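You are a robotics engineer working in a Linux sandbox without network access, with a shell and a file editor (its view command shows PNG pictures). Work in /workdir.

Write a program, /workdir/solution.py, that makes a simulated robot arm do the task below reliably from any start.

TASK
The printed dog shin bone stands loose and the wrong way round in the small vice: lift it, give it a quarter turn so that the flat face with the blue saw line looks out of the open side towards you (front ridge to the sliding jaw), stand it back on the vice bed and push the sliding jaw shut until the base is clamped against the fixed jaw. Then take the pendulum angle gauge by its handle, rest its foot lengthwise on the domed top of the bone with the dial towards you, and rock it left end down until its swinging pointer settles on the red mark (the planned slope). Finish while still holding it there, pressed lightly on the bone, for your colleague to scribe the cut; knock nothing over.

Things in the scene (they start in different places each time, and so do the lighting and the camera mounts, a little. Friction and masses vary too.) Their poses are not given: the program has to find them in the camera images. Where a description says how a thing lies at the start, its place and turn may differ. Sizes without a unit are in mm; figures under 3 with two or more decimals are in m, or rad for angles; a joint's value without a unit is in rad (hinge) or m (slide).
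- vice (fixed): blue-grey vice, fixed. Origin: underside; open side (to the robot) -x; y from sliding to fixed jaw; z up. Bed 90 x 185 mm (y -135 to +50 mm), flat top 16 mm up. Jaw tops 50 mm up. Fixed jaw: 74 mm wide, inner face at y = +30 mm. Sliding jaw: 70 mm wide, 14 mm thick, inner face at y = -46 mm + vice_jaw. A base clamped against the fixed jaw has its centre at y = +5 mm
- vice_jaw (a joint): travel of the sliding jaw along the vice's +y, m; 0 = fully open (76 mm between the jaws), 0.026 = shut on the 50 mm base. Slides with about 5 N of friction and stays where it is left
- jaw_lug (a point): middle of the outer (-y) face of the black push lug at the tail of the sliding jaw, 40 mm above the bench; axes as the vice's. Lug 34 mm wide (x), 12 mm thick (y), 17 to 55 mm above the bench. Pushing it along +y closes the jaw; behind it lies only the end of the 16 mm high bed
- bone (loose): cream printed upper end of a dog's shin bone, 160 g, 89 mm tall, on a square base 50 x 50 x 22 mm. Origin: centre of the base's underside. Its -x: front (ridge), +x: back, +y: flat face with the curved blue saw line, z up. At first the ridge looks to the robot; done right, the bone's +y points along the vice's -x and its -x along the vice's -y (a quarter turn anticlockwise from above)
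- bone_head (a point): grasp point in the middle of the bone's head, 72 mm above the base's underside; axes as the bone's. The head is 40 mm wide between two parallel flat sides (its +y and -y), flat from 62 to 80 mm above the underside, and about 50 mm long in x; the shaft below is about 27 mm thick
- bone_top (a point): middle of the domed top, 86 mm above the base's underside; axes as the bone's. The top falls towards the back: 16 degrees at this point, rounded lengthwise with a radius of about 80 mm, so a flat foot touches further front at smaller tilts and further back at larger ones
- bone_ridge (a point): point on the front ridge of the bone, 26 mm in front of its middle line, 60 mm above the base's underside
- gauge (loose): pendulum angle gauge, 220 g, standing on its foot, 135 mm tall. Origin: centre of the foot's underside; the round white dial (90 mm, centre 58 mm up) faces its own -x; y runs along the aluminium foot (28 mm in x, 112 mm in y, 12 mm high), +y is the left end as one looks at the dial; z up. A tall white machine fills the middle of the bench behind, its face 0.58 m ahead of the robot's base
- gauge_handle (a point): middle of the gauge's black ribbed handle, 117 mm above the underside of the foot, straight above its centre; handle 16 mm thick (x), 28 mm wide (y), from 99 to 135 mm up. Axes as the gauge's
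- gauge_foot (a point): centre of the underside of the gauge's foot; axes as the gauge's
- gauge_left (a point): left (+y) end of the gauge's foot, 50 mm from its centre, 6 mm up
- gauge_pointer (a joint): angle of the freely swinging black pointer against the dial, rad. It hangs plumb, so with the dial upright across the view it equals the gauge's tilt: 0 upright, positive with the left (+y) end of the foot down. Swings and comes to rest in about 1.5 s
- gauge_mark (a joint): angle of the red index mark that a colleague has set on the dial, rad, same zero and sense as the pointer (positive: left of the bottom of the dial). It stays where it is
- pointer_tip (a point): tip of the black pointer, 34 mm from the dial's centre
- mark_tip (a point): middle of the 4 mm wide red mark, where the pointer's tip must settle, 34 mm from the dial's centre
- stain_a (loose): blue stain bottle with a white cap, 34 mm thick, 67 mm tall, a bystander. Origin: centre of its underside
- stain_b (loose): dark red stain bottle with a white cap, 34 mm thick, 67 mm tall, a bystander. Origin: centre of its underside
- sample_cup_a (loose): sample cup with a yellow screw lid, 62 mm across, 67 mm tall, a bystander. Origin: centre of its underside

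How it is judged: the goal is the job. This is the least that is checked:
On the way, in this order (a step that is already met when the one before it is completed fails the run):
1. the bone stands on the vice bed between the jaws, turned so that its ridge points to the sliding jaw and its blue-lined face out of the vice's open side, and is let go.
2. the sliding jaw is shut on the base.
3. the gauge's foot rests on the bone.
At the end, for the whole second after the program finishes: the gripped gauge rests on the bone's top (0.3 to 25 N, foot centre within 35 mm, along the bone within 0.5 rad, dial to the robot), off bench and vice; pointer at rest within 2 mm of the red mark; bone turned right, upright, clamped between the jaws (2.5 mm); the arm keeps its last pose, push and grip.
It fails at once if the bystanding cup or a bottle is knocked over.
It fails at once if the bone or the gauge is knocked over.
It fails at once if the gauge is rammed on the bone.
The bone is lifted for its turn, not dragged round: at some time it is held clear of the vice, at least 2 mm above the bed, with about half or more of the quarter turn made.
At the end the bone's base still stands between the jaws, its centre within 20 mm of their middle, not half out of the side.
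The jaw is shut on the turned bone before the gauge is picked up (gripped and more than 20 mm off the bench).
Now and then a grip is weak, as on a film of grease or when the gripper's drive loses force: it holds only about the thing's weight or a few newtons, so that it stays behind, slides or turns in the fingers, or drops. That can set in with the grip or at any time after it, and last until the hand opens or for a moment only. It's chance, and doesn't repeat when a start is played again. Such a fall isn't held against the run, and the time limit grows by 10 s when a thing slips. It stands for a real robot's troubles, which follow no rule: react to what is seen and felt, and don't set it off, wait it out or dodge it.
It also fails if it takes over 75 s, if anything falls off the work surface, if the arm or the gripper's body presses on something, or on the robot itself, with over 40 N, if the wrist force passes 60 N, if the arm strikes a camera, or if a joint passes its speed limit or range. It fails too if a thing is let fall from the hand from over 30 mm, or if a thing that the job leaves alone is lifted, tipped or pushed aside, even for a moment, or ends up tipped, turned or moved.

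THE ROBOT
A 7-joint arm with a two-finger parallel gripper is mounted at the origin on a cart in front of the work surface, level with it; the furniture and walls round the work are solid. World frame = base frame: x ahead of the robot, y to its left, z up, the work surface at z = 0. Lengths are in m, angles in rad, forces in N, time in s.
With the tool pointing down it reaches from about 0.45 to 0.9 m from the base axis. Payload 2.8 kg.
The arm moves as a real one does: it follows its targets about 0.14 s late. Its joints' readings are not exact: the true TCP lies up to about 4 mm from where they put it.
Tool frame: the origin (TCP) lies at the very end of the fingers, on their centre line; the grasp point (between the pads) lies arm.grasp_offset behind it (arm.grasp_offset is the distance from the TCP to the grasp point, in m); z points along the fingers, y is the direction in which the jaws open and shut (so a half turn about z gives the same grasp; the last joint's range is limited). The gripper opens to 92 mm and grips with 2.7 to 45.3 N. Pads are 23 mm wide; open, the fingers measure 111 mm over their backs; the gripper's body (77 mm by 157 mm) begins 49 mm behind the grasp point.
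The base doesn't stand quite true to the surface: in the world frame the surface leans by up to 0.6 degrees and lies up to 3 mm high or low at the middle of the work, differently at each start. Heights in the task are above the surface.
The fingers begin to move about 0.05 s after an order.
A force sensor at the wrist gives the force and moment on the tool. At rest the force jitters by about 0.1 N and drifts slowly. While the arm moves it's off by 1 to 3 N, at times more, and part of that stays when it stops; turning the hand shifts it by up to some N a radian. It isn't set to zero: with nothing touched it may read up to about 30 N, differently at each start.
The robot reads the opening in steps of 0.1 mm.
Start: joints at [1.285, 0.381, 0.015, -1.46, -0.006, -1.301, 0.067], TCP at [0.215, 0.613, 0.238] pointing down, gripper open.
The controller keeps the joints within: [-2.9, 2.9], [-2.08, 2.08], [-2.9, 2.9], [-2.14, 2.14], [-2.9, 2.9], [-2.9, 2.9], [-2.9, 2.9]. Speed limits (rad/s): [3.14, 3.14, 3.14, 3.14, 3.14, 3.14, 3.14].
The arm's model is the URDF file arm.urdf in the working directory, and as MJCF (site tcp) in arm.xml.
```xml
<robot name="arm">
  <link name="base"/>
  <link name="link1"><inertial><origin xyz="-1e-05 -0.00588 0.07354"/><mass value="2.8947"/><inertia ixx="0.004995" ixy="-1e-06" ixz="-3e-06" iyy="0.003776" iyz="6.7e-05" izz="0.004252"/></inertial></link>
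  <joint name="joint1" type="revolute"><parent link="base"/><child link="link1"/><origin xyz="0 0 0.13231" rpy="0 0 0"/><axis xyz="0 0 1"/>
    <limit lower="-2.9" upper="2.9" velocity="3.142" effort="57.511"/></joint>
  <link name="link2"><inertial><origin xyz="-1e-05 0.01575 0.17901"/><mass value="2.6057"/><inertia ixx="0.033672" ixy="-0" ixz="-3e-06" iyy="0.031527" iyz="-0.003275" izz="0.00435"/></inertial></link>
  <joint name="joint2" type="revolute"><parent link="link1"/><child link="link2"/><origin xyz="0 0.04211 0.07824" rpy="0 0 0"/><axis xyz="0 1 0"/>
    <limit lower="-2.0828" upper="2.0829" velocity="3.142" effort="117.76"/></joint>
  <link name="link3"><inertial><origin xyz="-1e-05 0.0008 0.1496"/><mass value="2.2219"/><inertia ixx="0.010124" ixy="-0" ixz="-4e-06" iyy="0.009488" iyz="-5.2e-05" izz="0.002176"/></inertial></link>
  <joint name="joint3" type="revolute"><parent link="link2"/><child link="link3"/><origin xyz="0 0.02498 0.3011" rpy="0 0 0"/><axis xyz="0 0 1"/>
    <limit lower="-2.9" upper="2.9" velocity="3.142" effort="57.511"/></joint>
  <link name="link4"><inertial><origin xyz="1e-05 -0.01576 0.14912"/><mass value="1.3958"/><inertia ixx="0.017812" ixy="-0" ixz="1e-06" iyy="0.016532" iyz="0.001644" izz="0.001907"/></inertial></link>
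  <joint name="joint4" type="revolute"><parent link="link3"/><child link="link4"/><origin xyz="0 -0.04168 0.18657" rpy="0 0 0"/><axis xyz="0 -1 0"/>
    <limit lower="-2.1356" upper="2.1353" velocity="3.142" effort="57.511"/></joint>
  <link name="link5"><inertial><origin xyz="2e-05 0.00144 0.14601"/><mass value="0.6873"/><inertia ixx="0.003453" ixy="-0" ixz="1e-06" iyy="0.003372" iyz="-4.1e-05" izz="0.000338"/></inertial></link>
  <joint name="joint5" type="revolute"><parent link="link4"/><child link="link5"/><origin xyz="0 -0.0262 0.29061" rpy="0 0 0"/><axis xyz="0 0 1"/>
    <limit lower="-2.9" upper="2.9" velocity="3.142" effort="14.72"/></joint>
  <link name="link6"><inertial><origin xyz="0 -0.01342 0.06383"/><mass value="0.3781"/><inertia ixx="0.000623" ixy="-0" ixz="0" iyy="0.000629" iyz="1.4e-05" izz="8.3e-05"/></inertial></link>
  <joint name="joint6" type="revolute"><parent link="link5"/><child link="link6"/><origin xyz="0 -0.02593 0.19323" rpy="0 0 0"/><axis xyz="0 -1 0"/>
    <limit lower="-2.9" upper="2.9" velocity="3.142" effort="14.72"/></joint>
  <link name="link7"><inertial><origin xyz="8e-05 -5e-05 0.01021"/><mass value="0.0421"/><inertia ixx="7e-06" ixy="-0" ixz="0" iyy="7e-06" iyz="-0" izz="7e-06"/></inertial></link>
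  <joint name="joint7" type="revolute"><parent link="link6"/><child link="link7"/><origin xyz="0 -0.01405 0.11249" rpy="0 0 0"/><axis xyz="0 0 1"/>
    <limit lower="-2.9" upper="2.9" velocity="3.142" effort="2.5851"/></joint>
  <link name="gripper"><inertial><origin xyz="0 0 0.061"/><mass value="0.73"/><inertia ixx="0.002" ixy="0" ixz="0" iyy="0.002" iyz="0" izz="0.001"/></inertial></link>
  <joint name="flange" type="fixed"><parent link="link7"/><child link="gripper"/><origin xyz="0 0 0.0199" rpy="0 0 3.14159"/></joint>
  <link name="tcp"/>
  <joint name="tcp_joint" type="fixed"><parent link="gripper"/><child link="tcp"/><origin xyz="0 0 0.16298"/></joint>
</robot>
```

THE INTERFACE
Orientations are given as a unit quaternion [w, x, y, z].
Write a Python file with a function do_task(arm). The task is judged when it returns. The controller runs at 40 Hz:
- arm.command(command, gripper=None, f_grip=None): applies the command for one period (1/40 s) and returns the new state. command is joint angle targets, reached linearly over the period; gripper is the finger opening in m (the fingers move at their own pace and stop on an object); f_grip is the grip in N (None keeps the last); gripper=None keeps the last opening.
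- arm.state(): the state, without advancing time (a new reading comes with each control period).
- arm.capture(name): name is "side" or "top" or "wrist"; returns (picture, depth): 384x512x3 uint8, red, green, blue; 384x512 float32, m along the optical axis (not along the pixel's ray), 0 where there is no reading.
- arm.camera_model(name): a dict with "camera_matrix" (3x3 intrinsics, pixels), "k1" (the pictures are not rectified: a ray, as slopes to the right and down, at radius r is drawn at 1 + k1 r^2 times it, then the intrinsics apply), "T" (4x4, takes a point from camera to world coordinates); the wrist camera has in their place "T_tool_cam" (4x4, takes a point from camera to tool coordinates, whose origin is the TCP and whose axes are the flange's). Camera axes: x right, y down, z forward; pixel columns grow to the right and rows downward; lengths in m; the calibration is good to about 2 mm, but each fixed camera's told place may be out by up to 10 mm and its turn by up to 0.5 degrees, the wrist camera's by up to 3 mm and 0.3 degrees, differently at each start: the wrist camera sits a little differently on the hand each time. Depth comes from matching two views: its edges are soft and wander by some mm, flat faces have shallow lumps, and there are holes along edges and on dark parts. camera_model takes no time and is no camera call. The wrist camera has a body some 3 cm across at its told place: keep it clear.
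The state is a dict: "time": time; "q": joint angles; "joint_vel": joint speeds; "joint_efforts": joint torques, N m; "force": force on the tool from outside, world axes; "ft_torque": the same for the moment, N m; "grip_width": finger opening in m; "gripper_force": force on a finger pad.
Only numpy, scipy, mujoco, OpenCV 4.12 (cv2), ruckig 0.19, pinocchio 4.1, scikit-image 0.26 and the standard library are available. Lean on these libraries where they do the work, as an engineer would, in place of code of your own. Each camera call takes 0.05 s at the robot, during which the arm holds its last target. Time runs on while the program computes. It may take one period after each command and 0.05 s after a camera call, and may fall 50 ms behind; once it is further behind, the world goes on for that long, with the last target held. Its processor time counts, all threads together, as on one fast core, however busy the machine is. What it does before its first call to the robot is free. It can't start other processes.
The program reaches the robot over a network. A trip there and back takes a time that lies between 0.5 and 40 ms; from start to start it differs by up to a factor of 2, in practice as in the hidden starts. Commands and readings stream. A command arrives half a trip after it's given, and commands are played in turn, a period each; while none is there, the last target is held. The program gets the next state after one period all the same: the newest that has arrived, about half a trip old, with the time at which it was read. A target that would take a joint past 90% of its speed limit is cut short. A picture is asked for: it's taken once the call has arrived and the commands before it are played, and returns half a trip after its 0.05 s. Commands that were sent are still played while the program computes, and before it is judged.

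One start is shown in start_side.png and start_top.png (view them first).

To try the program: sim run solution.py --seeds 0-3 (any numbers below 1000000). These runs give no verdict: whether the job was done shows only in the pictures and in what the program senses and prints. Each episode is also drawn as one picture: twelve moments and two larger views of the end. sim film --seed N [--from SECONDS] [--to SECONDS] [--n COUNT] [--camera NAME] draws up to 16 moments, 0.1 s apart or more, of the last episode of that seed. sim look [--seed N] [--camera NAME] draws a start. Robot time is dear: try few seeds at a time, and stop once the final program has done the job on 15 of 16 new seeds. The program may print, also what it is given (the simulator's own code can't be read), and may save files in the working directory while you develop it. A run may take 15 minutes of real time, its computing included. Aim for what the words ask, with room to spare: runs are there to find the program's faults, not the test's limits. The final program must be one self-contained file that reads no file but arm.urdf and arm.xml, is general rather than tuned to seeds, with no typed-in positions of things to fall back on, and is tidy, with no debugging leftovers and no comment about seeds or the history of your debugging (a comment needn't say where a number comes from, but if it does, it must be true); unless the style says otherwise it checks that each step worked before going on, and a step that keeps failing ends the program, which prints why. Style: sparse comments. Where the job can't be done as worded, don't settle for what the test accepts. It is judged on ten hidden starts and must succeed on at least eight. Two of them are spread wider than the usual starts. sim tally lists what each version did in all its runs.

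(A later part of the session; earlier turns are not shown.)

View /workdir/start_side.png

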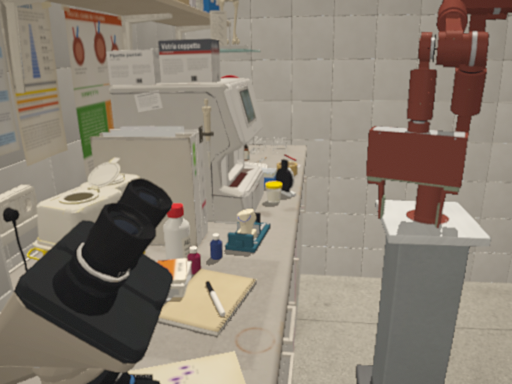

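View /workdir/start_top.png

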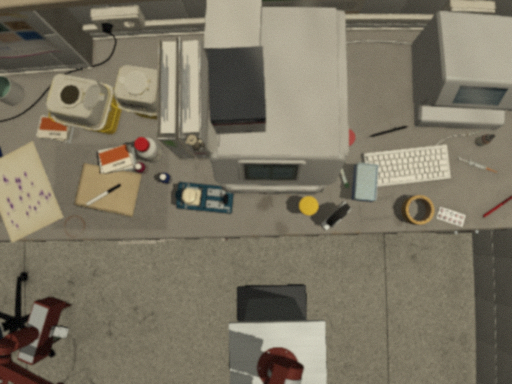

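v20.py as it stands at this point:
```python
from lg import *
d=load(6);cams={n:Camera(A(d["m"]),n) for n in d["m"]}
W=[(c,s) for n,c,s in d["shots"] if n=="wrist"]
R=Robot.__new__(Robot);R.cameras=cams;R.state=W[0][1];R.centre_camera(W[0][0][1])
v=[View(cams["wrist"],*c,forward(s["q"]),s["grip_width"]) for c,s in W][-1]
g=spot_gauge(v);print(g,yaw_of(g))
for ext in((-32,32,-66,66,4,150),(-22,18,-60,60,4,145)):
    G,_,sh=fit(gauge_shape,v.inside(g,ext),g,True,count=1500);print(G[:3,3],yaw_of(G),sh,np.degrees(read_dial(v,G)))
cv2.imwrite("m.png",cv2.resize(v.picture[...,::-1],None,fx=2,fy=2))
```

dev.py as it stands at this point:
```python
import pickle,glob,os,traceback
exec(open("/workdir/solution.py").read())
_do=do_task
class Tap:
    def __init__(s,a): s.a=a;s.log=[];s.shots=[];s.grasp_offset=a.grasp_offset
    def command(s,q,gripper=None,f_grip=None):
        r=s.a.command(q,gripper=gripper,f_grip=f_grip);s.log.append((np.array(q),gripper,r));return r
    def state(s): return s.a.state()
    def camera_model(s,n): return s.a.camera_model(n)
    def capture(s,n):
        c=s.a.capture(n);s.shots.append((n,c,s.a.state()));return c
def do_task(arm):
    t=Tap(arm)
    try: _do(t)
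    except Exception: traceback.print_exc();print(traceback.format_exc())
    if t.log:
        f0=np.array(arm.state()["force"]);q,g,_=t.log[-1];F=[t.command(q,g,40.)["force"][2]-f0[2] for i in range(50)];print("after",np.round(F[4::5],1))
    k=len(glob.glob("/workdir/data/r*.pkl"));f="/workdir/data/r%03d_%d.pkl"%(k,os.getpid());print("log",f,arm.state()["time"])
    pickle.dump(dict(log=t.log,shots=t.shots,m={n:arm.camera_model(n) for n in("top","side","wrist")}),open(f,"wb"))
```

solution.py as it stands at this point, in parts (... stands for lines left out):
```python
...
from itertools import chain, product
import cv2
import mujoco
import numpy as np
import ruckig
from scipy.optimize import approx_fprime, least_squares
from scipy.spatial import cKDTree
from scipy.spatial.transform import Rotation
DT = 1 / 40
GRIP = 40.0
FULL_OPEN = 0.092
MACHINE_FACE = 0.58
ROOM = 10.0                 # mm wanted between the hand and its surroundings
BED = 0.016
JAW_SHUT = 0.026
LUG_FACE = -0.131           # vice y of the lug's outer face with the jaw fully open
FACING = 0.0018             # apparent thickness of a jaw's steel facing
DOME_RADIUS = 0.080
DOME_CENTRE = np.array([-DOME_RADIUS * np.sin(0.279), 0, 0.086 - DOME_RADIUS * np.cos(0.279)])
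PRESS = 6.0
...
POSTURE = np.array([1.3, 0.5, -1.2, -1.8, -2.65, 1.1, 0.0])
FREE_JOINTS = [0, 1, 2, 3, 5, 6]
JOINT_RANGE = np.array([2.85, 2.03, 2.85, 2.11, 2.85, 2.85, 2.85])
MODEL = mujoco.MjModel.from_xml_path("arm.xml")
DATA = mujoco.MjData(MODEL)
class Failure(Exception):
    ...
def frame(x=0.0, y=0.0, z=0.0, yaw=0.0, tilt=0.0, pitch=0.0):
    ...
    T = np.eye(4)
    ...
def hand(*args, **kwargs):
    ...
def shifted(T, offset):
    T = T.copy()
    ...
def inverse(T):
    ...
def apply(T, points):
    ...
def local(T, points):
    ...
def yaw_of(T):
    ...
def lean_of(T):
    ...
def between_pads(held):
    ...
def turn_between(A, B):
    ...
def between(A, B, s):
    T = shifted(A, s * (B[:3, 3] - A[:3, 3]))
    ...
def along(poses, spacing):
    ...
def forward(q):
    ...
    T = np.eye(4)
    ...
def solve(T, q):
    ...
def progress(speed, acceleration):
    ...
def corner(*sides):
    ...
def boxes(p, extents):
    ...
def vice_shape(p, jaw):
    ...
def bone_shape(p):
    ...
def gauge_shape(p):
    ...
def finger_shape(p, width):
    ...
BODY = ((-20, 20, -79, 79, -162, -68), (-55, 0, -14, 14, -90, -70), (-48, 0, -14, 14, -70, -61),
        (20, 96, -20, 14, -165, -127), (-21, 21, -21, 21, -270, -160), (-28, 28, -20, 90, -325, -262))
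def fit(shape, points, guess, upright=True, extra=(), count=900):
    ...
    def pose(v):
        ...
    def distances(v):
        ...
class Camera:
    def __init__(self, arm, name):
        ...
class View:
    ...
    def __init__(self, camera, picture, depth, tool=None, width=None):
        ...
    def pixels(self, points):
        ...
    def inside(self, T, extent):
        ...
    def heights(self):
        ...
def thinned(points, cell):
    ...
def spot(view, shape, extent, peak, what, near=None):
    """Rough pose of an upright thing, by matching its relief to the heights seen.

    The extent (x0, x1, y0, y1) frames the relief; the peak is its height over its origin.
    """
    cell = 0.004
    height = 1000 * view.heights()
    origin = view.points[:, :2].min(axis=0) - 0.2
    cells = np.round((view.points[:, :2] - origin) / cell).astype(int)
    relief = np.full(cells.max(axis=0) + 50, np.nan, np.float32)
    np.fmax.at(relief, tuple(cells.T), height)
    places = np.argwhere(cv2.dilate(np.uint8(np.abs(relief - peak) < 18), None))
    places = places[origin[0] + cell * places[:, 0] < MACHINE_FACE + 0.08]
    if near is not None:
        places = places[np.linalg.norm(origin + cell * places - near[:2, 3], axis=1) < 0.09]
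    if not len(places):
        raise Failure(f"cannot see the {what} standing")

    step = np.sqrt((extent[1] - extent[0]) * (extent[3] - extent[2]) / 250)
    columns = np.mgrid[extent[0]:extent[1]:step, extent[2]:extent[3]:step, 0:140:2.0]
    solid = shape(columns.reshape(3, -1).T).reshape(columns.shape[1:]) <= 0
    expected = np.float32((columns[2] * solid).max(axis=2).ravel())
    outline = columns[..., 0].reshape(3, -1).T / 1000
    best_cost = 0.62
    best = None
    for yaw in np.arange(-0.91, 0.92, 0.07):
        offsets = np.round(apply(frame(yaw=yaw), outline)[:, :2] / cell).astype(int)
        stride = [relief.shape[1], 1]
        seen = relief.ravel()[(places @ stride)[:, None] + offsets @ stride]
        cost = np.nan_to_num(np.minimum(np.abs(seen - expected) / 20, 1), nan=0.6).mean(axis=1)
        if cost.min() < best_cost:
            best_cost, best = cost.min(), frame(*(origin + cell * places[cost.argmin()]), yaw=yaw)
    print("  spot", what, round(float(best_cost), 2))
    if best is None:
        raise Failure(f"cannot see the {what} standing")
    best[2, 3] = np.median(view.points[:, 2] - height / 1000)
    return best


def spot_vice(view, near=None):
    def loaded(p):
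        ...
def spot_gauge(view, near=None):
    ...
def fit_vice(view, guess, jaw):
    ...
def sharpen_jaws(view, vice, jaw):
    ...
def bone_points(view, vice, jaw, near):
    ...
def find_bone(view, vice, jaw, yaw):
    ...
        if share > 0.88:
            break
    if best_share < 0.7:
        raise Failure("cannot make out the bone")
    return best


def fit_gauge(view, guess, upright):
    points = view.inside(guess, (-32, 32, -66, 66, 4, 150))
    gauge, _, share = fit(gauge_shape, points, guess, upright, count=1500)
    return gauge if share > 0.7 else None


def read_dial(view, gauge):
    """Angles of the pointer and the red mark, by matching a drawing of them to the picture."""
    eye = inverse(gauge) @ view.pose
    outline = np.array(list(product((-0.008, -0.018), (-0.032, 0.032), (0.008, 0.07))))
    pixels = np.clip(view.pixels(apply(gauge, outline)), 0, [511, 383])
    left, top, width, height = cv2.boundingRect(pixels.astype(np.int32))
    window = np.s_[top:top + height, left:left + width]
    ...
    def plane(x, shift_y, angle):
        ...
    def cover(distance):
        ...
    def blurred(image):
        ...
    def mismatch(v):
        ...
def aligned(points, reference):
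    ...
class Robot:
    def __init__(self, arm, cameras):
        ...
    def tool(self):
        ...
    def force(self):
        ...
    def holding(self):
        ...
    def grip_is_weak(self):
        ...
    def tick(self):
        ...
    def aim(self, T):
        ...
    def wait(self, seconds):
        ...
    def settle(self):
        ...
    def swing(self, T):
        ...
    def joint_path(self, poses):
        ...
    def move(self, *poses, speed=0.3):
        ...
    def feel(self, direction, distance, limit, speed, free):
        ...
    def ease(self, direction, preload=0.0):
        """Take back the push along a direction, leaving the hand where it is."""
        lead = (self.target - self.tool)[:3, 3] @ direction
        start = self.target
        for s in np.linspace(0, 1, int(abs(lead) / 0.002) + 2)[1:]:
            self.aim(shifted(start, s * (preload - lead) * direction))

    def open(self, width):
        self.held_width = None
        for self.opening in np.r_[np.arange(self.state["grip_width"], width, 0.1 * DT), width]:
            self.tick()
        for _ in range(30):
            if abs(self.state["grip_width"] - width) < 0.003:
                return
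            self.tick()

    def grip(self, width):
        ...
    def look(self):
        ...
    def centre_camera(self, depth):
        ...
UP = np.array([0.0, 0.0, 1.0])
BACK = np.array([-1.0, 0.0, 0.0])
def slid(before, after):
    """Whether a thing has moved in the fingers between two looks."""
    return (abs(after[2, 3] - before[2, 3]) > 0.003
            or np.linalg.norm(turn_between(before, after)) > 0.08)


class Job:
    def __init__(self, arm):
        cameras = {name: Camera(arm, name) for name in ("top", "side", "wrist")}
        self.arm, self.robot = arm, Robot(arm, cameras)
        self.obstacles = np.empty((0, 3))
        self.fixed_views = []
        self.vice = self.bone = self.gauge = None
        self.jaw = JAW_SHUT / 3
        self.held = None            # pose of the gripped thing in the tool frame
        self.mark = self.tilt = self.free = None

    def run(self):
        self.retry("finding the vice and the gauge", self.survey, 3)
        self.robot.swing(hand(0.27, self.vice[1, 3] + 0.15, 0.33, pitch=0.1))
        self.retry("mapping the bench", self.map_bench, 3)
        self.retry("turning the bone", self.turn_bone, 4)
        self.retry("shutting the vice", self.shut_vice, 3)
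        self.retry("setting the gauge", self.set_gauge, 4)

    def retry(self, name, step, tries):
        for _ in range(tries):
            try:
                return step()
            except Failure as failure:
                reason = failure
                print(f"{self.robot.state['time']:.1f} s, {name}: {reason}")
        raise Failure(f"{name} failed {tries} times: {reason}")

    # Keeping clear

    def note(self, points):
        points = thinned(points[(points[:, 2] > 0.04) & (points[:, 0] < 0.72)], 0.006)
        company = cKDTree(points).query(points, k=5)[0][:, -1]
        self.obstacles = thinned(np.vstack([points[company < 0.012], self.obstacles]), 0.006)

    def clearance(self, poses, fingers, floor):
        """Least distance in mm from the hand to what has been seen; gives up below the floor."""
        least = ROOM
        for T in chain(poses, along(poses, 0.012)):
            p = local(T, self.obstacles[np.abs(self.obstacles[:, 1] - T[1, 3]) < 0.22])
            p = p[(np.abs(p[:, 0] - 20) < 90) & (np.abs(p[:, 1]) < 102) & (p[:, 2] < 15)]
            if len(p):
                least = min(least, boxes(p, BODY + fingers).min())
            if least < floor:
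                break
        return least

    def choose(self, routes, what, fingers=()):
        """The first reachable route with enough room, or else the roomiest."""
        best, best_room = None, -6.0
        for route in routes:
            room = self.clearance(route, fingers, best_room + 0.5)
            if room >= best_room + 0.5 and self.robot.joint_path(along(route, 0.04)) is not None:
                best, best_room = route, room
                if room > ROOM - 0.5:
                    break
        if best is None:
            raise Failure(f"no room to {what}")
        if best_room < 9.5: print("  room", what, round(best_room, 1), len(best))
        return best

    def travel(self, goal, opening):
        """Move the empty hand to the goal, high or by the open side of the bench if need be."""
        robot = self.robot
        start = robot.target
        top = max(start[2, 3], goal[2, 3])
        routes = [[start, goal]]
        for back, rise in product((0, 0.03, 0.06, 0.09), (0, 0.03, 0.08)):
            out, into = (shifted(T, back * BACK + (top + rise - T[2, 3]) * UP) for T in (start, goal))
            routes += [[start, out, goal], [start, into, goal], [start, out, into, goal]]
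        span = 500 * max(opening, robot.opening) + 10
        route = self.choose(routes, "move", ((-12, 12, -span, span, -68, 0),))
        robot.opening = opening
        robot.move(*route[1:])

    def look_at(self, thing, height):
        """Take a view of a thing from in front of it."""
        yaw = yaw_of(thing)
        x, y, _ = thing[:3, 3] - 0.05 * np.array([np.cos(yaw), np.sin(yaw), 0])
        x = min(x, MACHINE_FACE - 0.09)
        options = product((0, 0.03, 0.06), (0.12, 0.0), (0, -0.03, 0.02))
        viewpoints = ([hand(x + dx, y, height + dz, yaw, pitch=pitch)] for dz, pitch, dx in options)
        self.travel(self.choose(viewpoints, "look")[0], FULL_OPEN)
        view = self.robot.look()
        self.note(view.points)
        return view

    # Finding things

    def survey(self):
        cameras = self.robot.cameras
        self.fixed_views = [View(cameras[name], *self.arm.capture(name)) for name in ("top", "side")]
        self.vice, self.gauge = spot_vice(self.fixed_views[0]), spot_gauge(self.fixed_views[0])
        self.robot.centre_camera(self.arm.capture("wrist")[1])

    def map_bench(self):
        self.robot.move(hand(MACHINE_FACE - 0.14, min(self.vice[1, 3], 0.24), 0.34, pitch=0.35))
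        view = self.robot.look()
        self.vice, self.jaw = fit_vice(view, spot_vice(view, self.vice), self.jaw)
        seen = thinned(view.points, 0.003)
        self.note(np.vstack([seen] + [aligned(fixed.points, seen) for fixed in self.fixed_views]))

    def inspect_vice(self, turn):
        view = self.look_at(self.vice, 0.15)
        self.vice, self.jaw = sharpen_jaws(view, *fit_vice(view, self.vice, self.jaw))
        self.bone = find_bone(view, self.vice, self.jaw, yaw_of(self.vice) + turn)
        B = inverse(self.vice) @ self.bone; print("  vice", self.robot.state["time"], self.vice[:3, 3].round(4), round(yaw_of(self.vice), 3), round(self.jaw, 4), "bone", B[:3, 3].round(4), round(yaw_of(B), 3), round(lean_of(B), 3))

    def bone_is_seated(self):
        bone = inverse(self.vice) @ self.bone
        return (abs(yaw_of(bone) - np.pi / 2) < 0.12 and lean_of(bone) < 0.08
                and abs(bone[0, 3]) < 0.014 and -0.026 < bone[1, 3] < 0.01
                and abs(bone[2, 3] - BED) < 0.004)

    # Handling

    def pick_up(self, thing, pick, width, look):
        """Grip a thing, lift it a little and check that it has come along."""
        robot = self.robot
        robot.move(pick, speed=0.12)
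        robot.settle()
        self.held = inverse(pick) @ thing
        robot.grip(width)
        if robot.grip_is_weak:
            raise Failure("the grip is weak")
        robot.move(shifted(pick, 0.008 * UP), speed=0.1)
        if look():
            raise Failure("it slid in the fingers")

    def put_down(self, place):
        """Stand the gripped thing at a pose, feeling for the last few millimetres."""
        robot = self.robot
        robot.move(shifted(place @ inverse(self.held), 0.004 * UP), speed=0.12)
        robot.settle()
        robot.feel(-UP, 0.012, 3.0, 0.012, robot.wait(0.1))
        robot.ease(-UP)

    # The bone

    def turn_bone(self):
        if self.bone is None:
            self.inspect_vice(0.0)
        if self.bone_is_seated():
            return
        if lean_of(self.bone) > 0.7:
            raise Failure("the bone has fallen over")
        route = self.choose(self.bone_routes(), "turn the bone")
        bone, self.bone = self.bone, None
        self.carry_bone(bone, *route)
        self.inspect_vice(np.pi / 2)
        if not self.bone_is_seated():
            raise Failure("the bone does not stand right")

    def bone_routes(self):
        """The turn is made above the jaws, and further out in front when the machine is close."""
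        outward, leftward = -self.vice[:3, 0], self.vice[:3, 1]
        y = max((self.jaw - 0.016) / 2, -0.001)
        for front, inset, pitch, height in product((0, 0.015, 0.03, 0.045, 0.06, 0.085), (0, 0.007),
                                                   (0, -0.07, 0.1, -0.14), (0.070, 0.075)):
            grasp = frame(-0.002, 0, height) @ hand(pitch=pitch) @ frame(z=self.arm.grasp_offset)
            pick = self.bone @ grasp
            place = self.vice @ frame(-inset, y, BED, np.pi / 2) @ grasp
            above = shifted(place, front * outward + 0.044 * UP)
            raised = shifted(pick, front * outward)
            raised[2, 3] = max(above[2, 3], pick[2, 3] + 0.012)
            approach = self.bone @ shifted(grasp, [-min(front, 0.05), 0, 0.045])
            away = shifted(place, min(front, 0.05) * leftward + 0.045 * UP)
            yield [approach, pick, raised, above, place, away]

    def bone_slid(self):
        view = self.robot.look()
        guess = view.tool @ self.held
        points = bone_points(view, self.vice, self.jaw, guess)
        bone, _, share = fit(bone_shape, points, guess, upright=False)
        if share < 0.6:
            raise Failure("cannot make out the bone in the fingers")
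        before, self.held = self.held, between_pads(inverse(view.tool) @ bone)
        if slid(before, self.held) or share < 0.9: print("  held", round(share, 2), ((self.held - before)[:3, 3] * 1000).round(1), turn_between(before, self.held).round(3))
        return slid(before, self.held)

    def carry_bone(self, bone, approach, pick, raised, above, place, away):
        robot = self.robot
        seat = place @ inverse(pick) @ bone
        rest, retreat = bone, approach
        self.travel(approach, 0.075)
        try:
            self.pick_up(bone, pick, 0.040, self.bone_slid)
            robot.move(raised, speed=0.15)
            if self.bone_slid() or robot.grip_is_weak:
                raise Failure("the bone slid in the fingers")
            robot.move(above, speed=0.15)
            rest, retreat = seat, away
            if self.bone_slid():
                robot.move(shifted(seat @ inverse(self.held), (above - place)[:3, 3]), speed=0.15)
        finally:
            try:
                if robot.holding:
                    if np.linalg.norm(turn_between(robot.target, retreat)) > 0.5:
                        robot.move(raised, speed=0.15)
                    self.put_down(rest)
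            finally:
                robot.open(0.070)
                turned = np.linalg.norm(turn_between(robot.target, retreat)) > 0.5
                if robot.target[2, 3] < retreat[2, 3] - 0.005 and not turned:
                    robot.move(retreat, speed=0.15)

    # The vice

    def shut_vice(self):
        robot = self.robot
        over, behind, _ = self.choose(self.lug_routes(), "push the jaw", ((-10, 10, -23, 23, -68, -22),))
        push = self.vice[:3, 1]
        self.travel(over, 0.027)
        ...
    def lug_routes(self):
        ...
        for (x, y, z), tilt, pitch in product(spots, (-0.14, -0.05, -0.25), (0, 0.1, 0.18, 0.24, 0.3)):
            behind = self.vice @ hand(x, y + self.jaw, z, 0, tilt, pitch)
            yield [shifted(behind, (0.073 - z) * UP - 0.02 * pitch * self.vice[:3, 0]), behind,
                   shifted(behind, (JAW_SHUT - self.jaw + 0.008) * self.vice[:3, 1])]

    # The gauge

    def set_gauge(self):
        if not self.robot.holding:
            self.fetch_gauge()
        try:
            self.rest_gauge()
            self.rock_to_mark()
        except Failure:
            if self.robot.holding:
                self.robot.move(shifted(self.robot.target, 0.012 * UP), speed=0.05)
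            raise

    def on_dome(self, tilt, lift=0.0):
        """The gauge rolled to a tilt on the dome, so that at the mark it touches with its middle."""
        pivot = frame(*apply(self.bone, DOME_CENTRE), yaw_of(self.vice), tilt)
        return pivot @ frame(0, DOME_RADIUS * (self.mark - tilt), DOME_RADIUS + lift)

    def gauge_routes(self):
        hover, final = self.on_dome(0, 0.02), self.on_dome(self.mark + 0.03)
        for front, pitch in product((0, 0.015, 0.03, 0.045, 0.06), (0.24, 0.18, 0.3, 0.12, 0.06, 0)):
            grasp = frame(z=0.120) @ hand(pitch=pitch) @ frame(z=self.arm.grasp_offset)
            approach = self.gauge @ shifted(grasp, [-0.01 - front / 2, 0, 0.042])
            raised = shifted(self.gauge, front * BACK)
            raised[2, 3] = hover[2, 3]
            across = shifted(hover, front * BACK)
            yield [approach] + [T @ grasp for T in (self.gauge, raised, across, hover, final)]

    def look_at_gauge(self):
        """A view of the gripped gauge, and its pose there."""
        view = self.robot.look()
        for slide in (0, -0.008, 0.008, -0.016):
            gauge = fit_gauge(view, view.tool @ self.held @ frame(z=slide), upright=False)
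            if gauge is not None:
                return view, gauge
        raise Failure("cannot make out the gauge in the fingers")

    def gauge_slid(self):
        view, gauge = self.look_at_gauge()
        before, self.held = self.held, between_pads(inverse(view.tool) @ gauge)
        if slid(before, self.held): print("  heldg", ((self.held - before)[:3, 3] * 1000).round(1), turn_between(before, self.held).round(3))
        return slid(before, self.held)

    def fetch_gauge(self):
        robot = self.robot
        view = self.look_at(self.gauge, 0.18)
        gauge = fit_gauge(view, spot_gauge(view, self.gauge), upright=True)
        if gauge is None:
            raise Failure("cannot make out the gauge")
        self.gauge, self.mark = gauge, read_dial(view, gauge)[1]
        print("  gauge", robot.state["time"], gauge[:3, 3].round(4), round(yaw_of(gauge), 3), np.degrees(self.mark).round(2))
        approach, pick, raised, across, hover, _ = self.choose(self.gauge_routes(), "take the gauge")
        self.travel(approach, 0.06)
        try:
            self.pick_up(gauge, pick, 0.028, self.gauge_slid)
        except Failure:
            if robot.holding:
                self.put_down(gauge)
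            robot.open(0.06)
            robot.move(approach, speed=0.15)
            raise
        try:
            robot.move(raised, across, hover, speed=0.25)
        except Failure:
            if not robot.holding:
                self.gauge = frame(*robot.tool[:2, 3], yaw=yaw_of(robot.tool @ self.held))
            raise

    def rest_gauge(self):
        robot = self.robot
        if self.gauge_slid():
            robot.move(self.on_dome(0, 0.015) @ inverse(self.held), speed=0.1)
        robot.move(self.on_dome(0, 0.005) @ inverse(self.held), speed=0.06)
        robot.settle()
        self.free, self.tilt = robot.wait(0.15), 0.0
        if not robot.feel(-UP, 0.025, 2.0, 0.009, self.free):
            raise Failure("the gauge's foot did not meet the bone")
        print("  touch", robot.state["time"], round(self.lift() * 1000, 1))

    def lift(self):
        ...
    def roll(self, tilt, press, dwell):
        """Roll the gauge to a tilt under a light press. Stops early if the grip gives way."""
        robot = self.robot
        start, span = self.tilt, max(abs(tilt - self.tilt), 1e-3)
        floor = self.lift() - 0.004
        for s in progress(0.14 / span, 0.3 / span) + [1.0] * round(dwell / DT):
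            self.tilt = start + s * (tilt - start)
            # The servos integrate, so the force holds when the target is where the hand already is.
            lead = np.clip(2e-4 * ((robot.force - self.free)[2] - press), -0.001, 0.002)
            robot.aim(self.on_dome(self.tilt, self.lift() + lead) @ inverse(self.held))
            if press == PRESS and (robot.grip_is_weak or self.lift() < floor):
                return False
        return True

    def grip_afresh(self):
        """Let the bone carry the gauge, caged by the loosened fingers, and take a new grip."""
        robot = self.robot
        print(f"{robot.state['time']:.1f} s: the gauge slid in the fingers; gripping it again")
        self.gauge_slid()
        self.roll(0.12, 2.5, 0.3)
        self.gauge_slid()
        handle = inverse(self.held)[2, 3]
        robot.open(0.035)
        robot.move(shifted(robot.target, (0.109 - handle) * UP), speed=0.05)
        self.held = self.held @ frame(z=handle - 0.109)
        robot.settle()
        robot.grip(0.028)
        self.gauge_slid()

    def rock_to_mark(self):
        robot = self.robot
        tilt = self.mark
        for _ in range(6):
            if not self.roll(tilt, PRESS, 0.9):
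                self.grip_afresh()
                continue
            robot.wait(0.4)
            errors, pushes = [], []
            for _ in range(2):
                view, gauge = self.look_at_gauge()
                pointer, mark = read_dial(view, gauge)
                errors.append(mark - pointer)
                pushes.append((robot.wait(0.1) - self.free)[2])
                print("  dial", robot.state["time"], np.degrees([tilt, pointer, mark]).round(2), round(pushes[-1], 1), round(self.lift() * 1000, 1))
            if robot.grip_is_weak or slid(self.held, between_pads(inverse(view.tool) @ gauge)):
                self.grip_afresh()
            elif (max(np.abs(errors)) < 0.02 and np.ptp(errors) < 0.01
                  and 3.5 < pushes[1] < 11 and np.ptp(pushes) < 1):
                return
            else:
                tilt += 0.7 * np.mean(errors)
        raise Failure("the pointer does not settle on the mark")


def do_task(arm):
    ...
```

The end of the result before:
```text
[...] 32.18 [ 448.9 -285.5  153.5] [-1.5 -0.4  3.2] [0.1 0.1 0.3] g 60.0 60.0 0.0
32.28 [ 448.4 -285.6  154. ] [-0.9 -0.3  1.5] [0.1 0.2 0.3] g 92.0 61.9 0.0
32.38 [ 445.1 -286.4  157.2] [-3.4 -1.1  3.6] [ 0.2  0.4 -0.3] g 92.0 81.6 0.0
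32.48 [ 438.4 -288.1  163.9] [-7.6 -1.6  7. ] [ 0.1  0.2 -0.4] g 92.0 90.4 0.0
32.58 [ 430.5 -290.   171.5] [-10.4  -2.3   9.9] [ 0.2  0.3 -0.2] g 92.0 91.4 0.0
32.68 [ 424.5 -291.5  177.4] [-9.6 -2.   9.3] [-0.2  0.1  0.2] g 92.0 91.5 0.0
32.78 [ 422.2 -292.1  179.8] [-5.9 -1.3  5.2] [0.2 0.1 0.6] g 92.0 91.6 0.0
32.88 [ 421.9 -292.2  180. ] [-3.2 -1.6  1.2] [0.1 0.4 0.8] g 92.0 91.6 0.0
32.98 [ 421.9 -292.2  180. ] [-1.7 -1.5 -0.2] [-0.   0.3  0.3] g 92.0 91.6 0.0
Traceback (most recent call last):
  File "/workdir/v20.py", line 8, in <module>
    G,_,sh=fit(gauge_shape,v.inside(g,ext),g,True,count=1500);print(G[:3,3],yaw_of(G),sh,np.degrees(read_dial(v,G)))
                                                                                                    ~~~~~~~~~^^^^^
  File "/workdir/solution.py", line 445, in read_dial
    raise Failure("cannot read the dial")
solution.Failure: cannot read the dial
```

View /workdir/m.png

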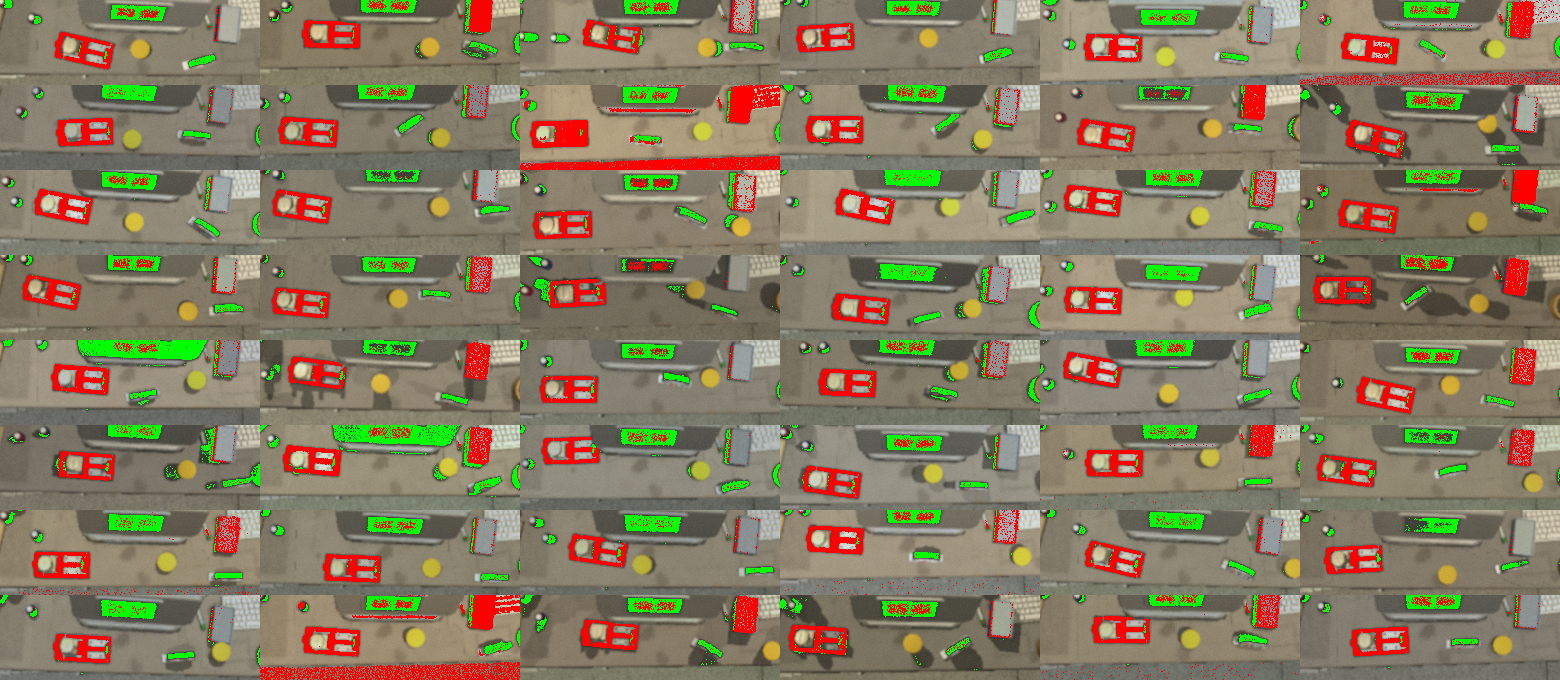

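```bash
cd /workdir; sed -i 's/,np.degrees(read_dial(v,G)))/);print(np.percentile(abs(gauge_shape(local(G,v.inside(g,ext)))),[30,50,70,90]))/' v20.py; python v20.py
```

View /workdir/m.png

```text
  spot gauge 0.38
[[ 0.882 -0.471  0.     0.539]
 [ 0.471  0.882  0.    -0.098]
 [ 0.     0.     1.     0.002]
 [ 0.     0.     0.     1.   ]] 0.489999999999999
[ 0.548 -0.105  0.013] 0.5937132534793101 0.48123620309050774
[ 0.836  2.171  4.808 12.992]
[ 0.543 -0.099  0.002] 0.6011370801863579 0.8290748898678414
[ 0.347  0.639  1.075 10.649]
```

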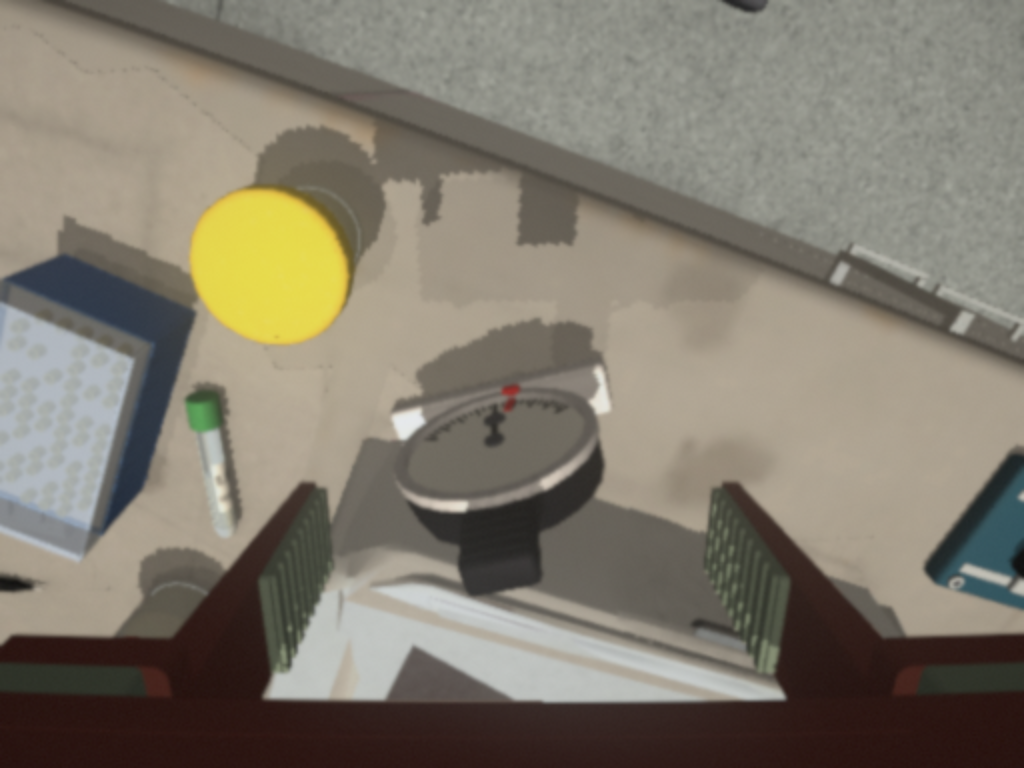

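```bash
cd /workdir; python - <<'E'
s=open("solution.py").read()
def rep(a,b):
    global s
    assert s.count(a)==1,a
    s=s.replace(a,b)
def cut(a,b,new):
    global s
    i=s.index(a);j=s.index(b,i) if b else len(s);s=s[:i]+new+s[j:]
cut("def fit_gauge","def read_dial",'''def fit_gauge(view, gauge, upright):
    for extent in ((-26, 12, -60, 60, 4, 145), (-19, 9, -58, 58, 4, 140)):
        points = view.inside(gauge, extent)
        gauge, _, share = fit(gauge_shape, points, gauge, upright, count=1500)
    return gauge if share > 0.75 and len(points) > 1000 else None


''')
rep('''    print("  spot", what, round(float(best_cost), 2))\n''','''    if best_cost > 0.47: print("  spot", what, round(float(best_cost), 2))\n''')
rep('''    def open(self, width):
        self.held_width = None
        for self.opening in np.r_[np.arange(self.state["grip_width"], width, 0.1 * DT), width]:
            self.tick()
        for _ in range(30):''','''    def open(self, width):
        self.held_width, self.opening = None, width
        for _ in range(30):''')
rep('''        span = 500 * max(opening, robot.opening) + 10
        route = self.choose(routes, "move", ((-12, 12, -span, span, -68, 0),))
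        robot.opening = opening
        robot.move(*route[1:])
''','''        robot.opening = min(opening, robot.opening)
        span = 500 * robot.opening + 10
        robot.move(*self.choose(routes, "move", ((-12, 12, -span, span, -68, 0),))[1:])
        robot.open(opening)
''')
rep('''        self.held = None            # pose of the gripped thing in the tool frame
        self.mark = self.tilt = self.free = None
''','''        self.held = None            # pose of the gripped thing in the tool frame
        self.grasp = None           # planned pose of the tool in the gripped thing's frame
        self.mark = self.tilt = self.free = None
''')
cut("    def pick_up(","    def put_down",'''    def carry(self, thing, route, width, has_slid):
        """Pick a thing up and take it along a route; put it back if the grip does not hold."""
        robot = self.robot
        approach, pick, raised, *onward = route
        self.travel(approach, width + 0.034)
        robot.move(pick, speed=0.12)
        robot.settle()
        self.grasp = inverse(thing) @ pick
        self.held = inverse(self.grasp)
        try:
            robot.grip(width)
            for pose in (shifted(pick, 0.008 * UP), raised):
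                if robot.grip_is_weak:
                    raise Failure("the grip is weak")
                robot.move(pose, speed=0.18)
                if has_slid():
                    raise Failure("it slid in the fingers")
            robot.move(*onward, speed=0.25)
        except Failure:
            if robot.holding and robot.target[2, 3] > raised[2, 3] - 0.002:
                robot.move(raised, speed=0.15)
            if robot.holding and robot.target[2, 3] > pick[2, 3] + 0.002:
                self.put_down(thing)
            robot.open(width + 0.034)
            raise

''')
rep('''        robot.move(shifted(place @ inverse(self.held), 0.004 * UP), speed=0.12)
        robot.settle()
        robot.feel(-UP, 0.012, 3.0, 0.012, robot.wait(0.1))
        robot.ease(-UP)
''','''        goal = shifted(place @ inverse(self.held), 0.003 * UP)
        goal[2, 3] = min(goal[2, 3], robot.target[2, 3])
        robot.move(goal, speed=0.12)
        robot.settle()
        robot.feel(-UP, 0.009, 3.0, 0.012, robot.wait(0.1))
        robot.ease(-UP)

    def withdraw(self, height):
        """Open the hand and take it up to a height, sideways between the fingers if need be."""
        robot = self.robot
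        if robot.holding:
            raise Failure("the thing in the hand could not be put down")
        robot.open(max(robot.opening, 0.065))
        start = robot.target
        rise = self.vice[2, 3] + height - start[2, 3]
        if rise > 0.008:
            sideways = start[:3, 0] * [1, 1, 0]
            goals = (shifted(start, rise * UP + shift * sideways)
                     for shift in (0, 0.025, -0.025, 0.05, -0.05, 0.08, -0.08))
            routes = ([between(start, goal, 0.4), goal] for goal in goals)
            robot.move(self.choose(routes, "withdraw")[1], speed=0.18)
''')
cut("    def turn_bone","    def bone_routes",'''    def turn_bone(self):
        robot = self.robot
        if self.bone is None:
            self.withdraw(0.155)
            self.inspect_vice(0.0)
        if self.bone_is_seated():
            return
        if lean_of(self.bone) > 0.7:
            raise Failure("the bone has fallen over")
        *route, place, _ = self.choose(self.bone_routes(), "turn the bone")
        bone, self.bone = self.bone, None
        self.carry(bone, route, 0.040, self.bone_slid)
        seat = place @ inverse(self.grasp)
        if self.bone_slid():
            robot.move(shifted(seat @ inverse(self.held), (route[-1] - place)[:3, 3]), speed=0.15)
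        self.put_down(seat)
        robot.open(0.070)
        self.withdraw(0.122)
        self.inspect_vice(np.pi / 2)
        if not self.bone_is_seated():
            raise Failure("the bone does not stand right")

''')
cut('''        if share < 0.6:
            raise Failure("cannot make out the bone in''',"    # The vice\n",'''        if share < 0.6:
            return True
        return self.update_held(view, bone)

''')
rep('''    def put_down(''','''    def update_held(self, view, thing):
        """Note where the gripped thing was seen, and tell whether it has moved in the fingers."""
        before, self.held = self.held, between_pads(inverse(view.tool) @ thing)
        if abs(self.held[2, 3] - before[2, 3]) > 0.002 or np.linalg.norm(turn_between(before, self.held)) > 0.04: print("  held", self.robot.state["time"], ((self.held - before)[:3, 3] * 1000).round(1), turn_between(before, self.held).round(3))
        return (abs(self.held[2, 3] - before[2, 3]) > 0.003
                or np.linalg.norm(turn_between(before, self.held)) > 0.08)

    def put_down(''')
cut("def slid(","class Job","")
cut("    def set_gauge","    def on_dome",'''    def set_gauge(self):
        robot = self.robot
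        try:
            if robot.holding:
                robot.move(shifted(robot.target, 0.008 * UP), speed=0.05)
            else:
                self.fetch_gauge()
            self.rest_gauge()
            self.rock_to_mark()
        except Failure:
            if self.held is not None:
                last = robot.tool @ self.held
                self.gauge = frame(*last[:2, 3], yaw=yaw_of(last))
            raise

''')
rep("self.on_dome(0, 0.02), self","self.on_dome(0, 0.015), self")
rep("frame(z=0.120)","frame(z=0.1185)")
rep("[-0.01 - front / 2, 0, 0.042]","[-0.01 - front / 2, 0, 0.044]")
rep('''            across = shifted(hover, front * BACK)
            yield [approach] + [T @ grasp for T in (self.gauge, raised, across, hover, final)]''','''            across = [shifted(hover, front * BACK)] if front else []
            yield [approach] + [T @ grasp for T in (self.gauge, raised, *across, hover, final)]''')
cut("    def look_at_gauge","    def lift(",'''    def look_at_gauge(self):
        """A view of the gripped gauge, and its pose there."""
        view = self.robot.look()
        for pitch, slide in product((0, 0.15, -0.15, 0.3, -0.3), (0, -0.008, 0.008, -0.016, 0.02)):
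            guess = view.tool @ self.held @ frame(z=0.12, pitch=pitch) @ frame(z=slide - 0.12)
            gauge = fit_gauge(view, guess, upright=False)
            if gauge is not None:
                return view, gauge
        raise Failure("cannot make out the gauge in the fingers")

    def gauge_slid(self):
        return self.update_held(*self.look_at_gauge())

    def fetch_gauge(self):
        self.held = None
        self.withdraw(0.15)
        view = self.look_at(self.gauge, 0.18)
        self.gauge = spot_gauge(view, self.gauge)
        gauge = fit_gauge(view, self.gauge, upright=True)
        if gauge is None:
            raise Failure("cannot make out the gauge standing")
        self.gauge, self.mark = gauge, read_dial(view, gauge)[1]
        print("  gauge", self.robot.state["time"], gauge[:3, 3].round(4), round(yaw_of(gauge), 3), np.degrees(self.mark).round(2))
        self.carry(gauge, self.choose(self.gauge_routes(), "take the gauge")[:-1], 0.028, self.gauge_slid)

    def rest_gauge(self):
        robot = self.robot
        slid = self.gauge_slid()
        robot.move(self.on_dome(0, min(0.004, self.lift())) @ inverse(self.held), speed=0.06)
        robot.settle()
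        self.free, self.tilt = robot.wait(0.15), 0.0
        if not robot.feel(-UP, 0.035, 2.0, 0.009, self.free):
            raise Failure("the gauge's foot did not meet the bone")
        robot.ease(-UP, 0.0005)
        print("  touch", robot.state["time"], round(self.lift() * 1000, 1))
        if self.gauge_slid() or slid:
            self.grip_afresh()

''')
rep('''        floor = self.lift() - 0.004
''','''        floor = self.lift() - 0.004
        robot.move(self.on_dome(start, self.lift()) @ inverse(self.held), speed=0.02)
''')
cut('''        self.gauge_slid()
        handle =''',"    def rock_to_mark",'''        self.gauge_slid()
        gauge = robot.tool @ self.held
        robot.open(0.037)
        robot.move(gauge @ self.grasp, speed=0.04)
        robot.settle()
        self.held = inverse(self.grasp)
        robot.grip(0.028)
        self.gauge_slid()

''')
rep("for _ in range(6):\n            if not self.roll","for attempt in range(6):\n            if not self.roll")
rep("slid(self.held, between_pads(inverse(view.tool) @ gauge))","self.update_held(view, gauge)")
rep("max(np.abs(errors)) < 0.02 and","max(np.abs(errors)) < 0.015 + 0.004 * attempt and")
open("solution.py","w").write(s)

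s=open("dev.py").read()
s=s.replace('''        r=s.a.command(q,gripper=gripper,f_grip=f_grip);''','''        g,f,fake=s.fault(gripper,f_grip);r=s.a.command(q,gripper=g,f_grip=f)
        if fake: r=dict(r,gripper_force=40.)
        ''').replace('''    def state(s): return s.a.state()''','''    def state(s): return dict(s.a.state(),**({"gripper_force":40.} if s.faking else {}))
    n=0;closed=False;faking=False
    def fault(s,g,f):
        t=s.a.state()["time"];s.faking=False
        if g==0 and not s.closed: s.n+=1;s.t0=t;s.k=0
        s.closed=g==0
        for n,dt,kind,ticks in globals().get("FAULTS",[]):
            if s.closed and s.n==n and t>s.t0+dt:
                s.k+=1
                if s.k==1: print("  INJECT",kind,t)
                if s.k<=ticks:
                    s.faking=kind!="weak"
                    return ((0.0415 if n==1 else 0.0288) if kind=="drop" else g),(2.7 if kind!="drop" else f),s.faking
        return g,f,False''').replace("t.command(q,g,40.)","arm.command(q,g)")
open("dev.py","w").write(s)
E
cat > mk.sh <<'E'
printf 'FAULTS=%s\nexec(open("/workdir/dev.py").read())\n' "$2" > $1
E
sh mk.sh f1.py '[(1,3.0,"drop",8),(3,5.0,"grease",9999)]'
sh mk.sh f2.py '[(1,1.6,"drop",8),(3,9.0,"weak",9999)]'
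sim run dev.py --seeds 9; sim run f1.py --seeds 3; sim run f2.py --seeds 5
```

```text
seed 9: ran (41.84 s, 0.78 s of it while the program computed)
  peaks (forces smoothed over 0.04 s; joint_speed as a share of its limit): {'wrist_N': 22.68, 'joint_speed': 0.77}
  printed:
      vice 5.3583 [0.5196 0.3135 0.0009] 0.011 0.0045 bone [-0.0044 -0.003   0.0151] -0.055 0.012
      vice 15.7333 [0.5195 0.3128 0.0007] 0.01 0.0043 bone [ 0.0011 -0.0008  0.015 ] 1.566 0.023
      vice 22.4 [0.5198 0.3129 0.001 ] 0.009 0.0281 bone [0.0012 0.0067 0.0148] 1.556 0.019
      gauge 24.6167 [ 0.5437 -0.0984  0.0016] 0.606 12.17
      touch 33.95 0.5
      dial 38.5167 [12.17 11.   11.82] 7.5 0.2
      dial 39.275 [12.17 10.99 11.8 ] 7.6 0.2
    Done: the gauge rests on the clamped bone with its pointer on the mark.
    after [ 0.1 -0.   0.1 -0.  -0.  -0.   0.1  0.   0.  -0. ]
    log /workdir/data/r010_2848.pkl 40.525
seed 9 drawn, picture: /workdir/pics/film_15_9.png
1 run
seed 3: ran (55.76 s, 0.78 s of it while the program computed)
  peaks (forces smoothed over 0.04 s; joint_speed as a share of its limit): {'wrist_N': 21.49, 'joint_speed': 0.77}
  printed:
      vice 5.475 [0.5407 0.3353 0.    ] 0.047 0.0039 bone [ 0.001  -0.0029  0.0156] 0.031 0.015
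      held 9.6583 [-1.8  0.   5.3] [ 0.    -0.025  0.   ]
      INJECT drop 10.8083
    11.6 s, turning the bone: it slid in the fingers
      vice 13.4583 [0.5413 0.3342 0.    ] 0.046 0.0037 bone [ 0.0016 -0.0026  0.0156] 0.024 0.015
    16.3 s, turning the bone: the grip is weak
      vice 18.2 [0.541  0.3343 0.    ] 0.046 0.0038 bone [ 0.0014 -0.0042  0.0155] 0.021 0.013
      INJECT grease 25.4583
      vice 28.5083 [5.411e-01 3.345e-01 1.000e-04] 0.045 0.0038 bone [ 0.0017 -0.0025  0.0156] 1.561 0.018
      vice 36.2 [5.406e-01 3.352e-01 2.000e-04] 0.048 0.027 bone [0.0019 0.0064 0.0156] 1.567 0.013
      gauge 39.35 [ 0.4737 -0.2718 -0.0024] 0.278 10.84
      touch 48.7083 0.1
      dial 52.8667 [10.84  9.97 10.72] 5.6 -0.1
      dial 53.1417 [10.84  9.85 10.55] 5.5 -0.1
    Done: the gauge rests on the clamped bone with its pointer on the mark.
    after [-0.1 -0.1 -0.2  0.  -0.1 -0.2 -0.1 -0.  -0.1 -0.1]
    log /workdir/data/r011_2867.pkl 54.3917
seed 3 drawn, picture: /workdir/pics/film_16_3.png
1 run
seed 5: ran (52.19 s, 0.7 s of it while the program computed)
  peaks (forces smoothed over 0.04 s; joint_speed as a share of its limit): {'wrist_N': 24.58, 'joint_speed': 0.8}
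  printed:
      vice 5.0417 [0.52   0.2458 0.0025] -0.118 0.0108 bone [-0.0012 -0.0003  0.0155] 0.011 0.004
      INJECT drop 8.9667
      held 9.2333 [20.2  0.   6.6] [0.    0.349 0.   ]
    9.4 s, turning the bone: it fell from the fingers
      vice 11.375 [0.52   0.2454 0.0027] -0.119 0.0107 bone [ 0.0029 -0.0071  0.0156] 0.011 0.013
      vice 21.6917 [0.52   0.2454 0.0026] -0.12 0.0107 bone [ 0.0017 -0.0004  0.0154] 1.581 0.03
      vice 28.0 [0.5201 0.2455 0.0028] -0.118 0.0272 bone [0.0019 0.0068 0.0156] 1.57 0.028
      gauge 29.4167 [5.057e-01 1.000e-04 7.000e-04] -0.541 17.51
      touch 37.1917 0.2
      INJECT weak 40.7833
    40.8 s: the gauge slid in the fingers; gripping it again
      dial 49.325 [17.51 16.57 17.07] 5.6 0.4
      dial 49.575 [17.51 16.64 17.15] 5.5 0.4
    Done: the gauge rests on the clamped bone with its pointer on the mark.
    after [ 0.1  0.2  0.1  0.1  0.2  0.1 -0.   0.1  0.1  0.1]
    log /workdir/data/r012_2890.pkl 50.825
seed 5 drawn, picture: /workdir/pics/film_17_5.png
1 run
```

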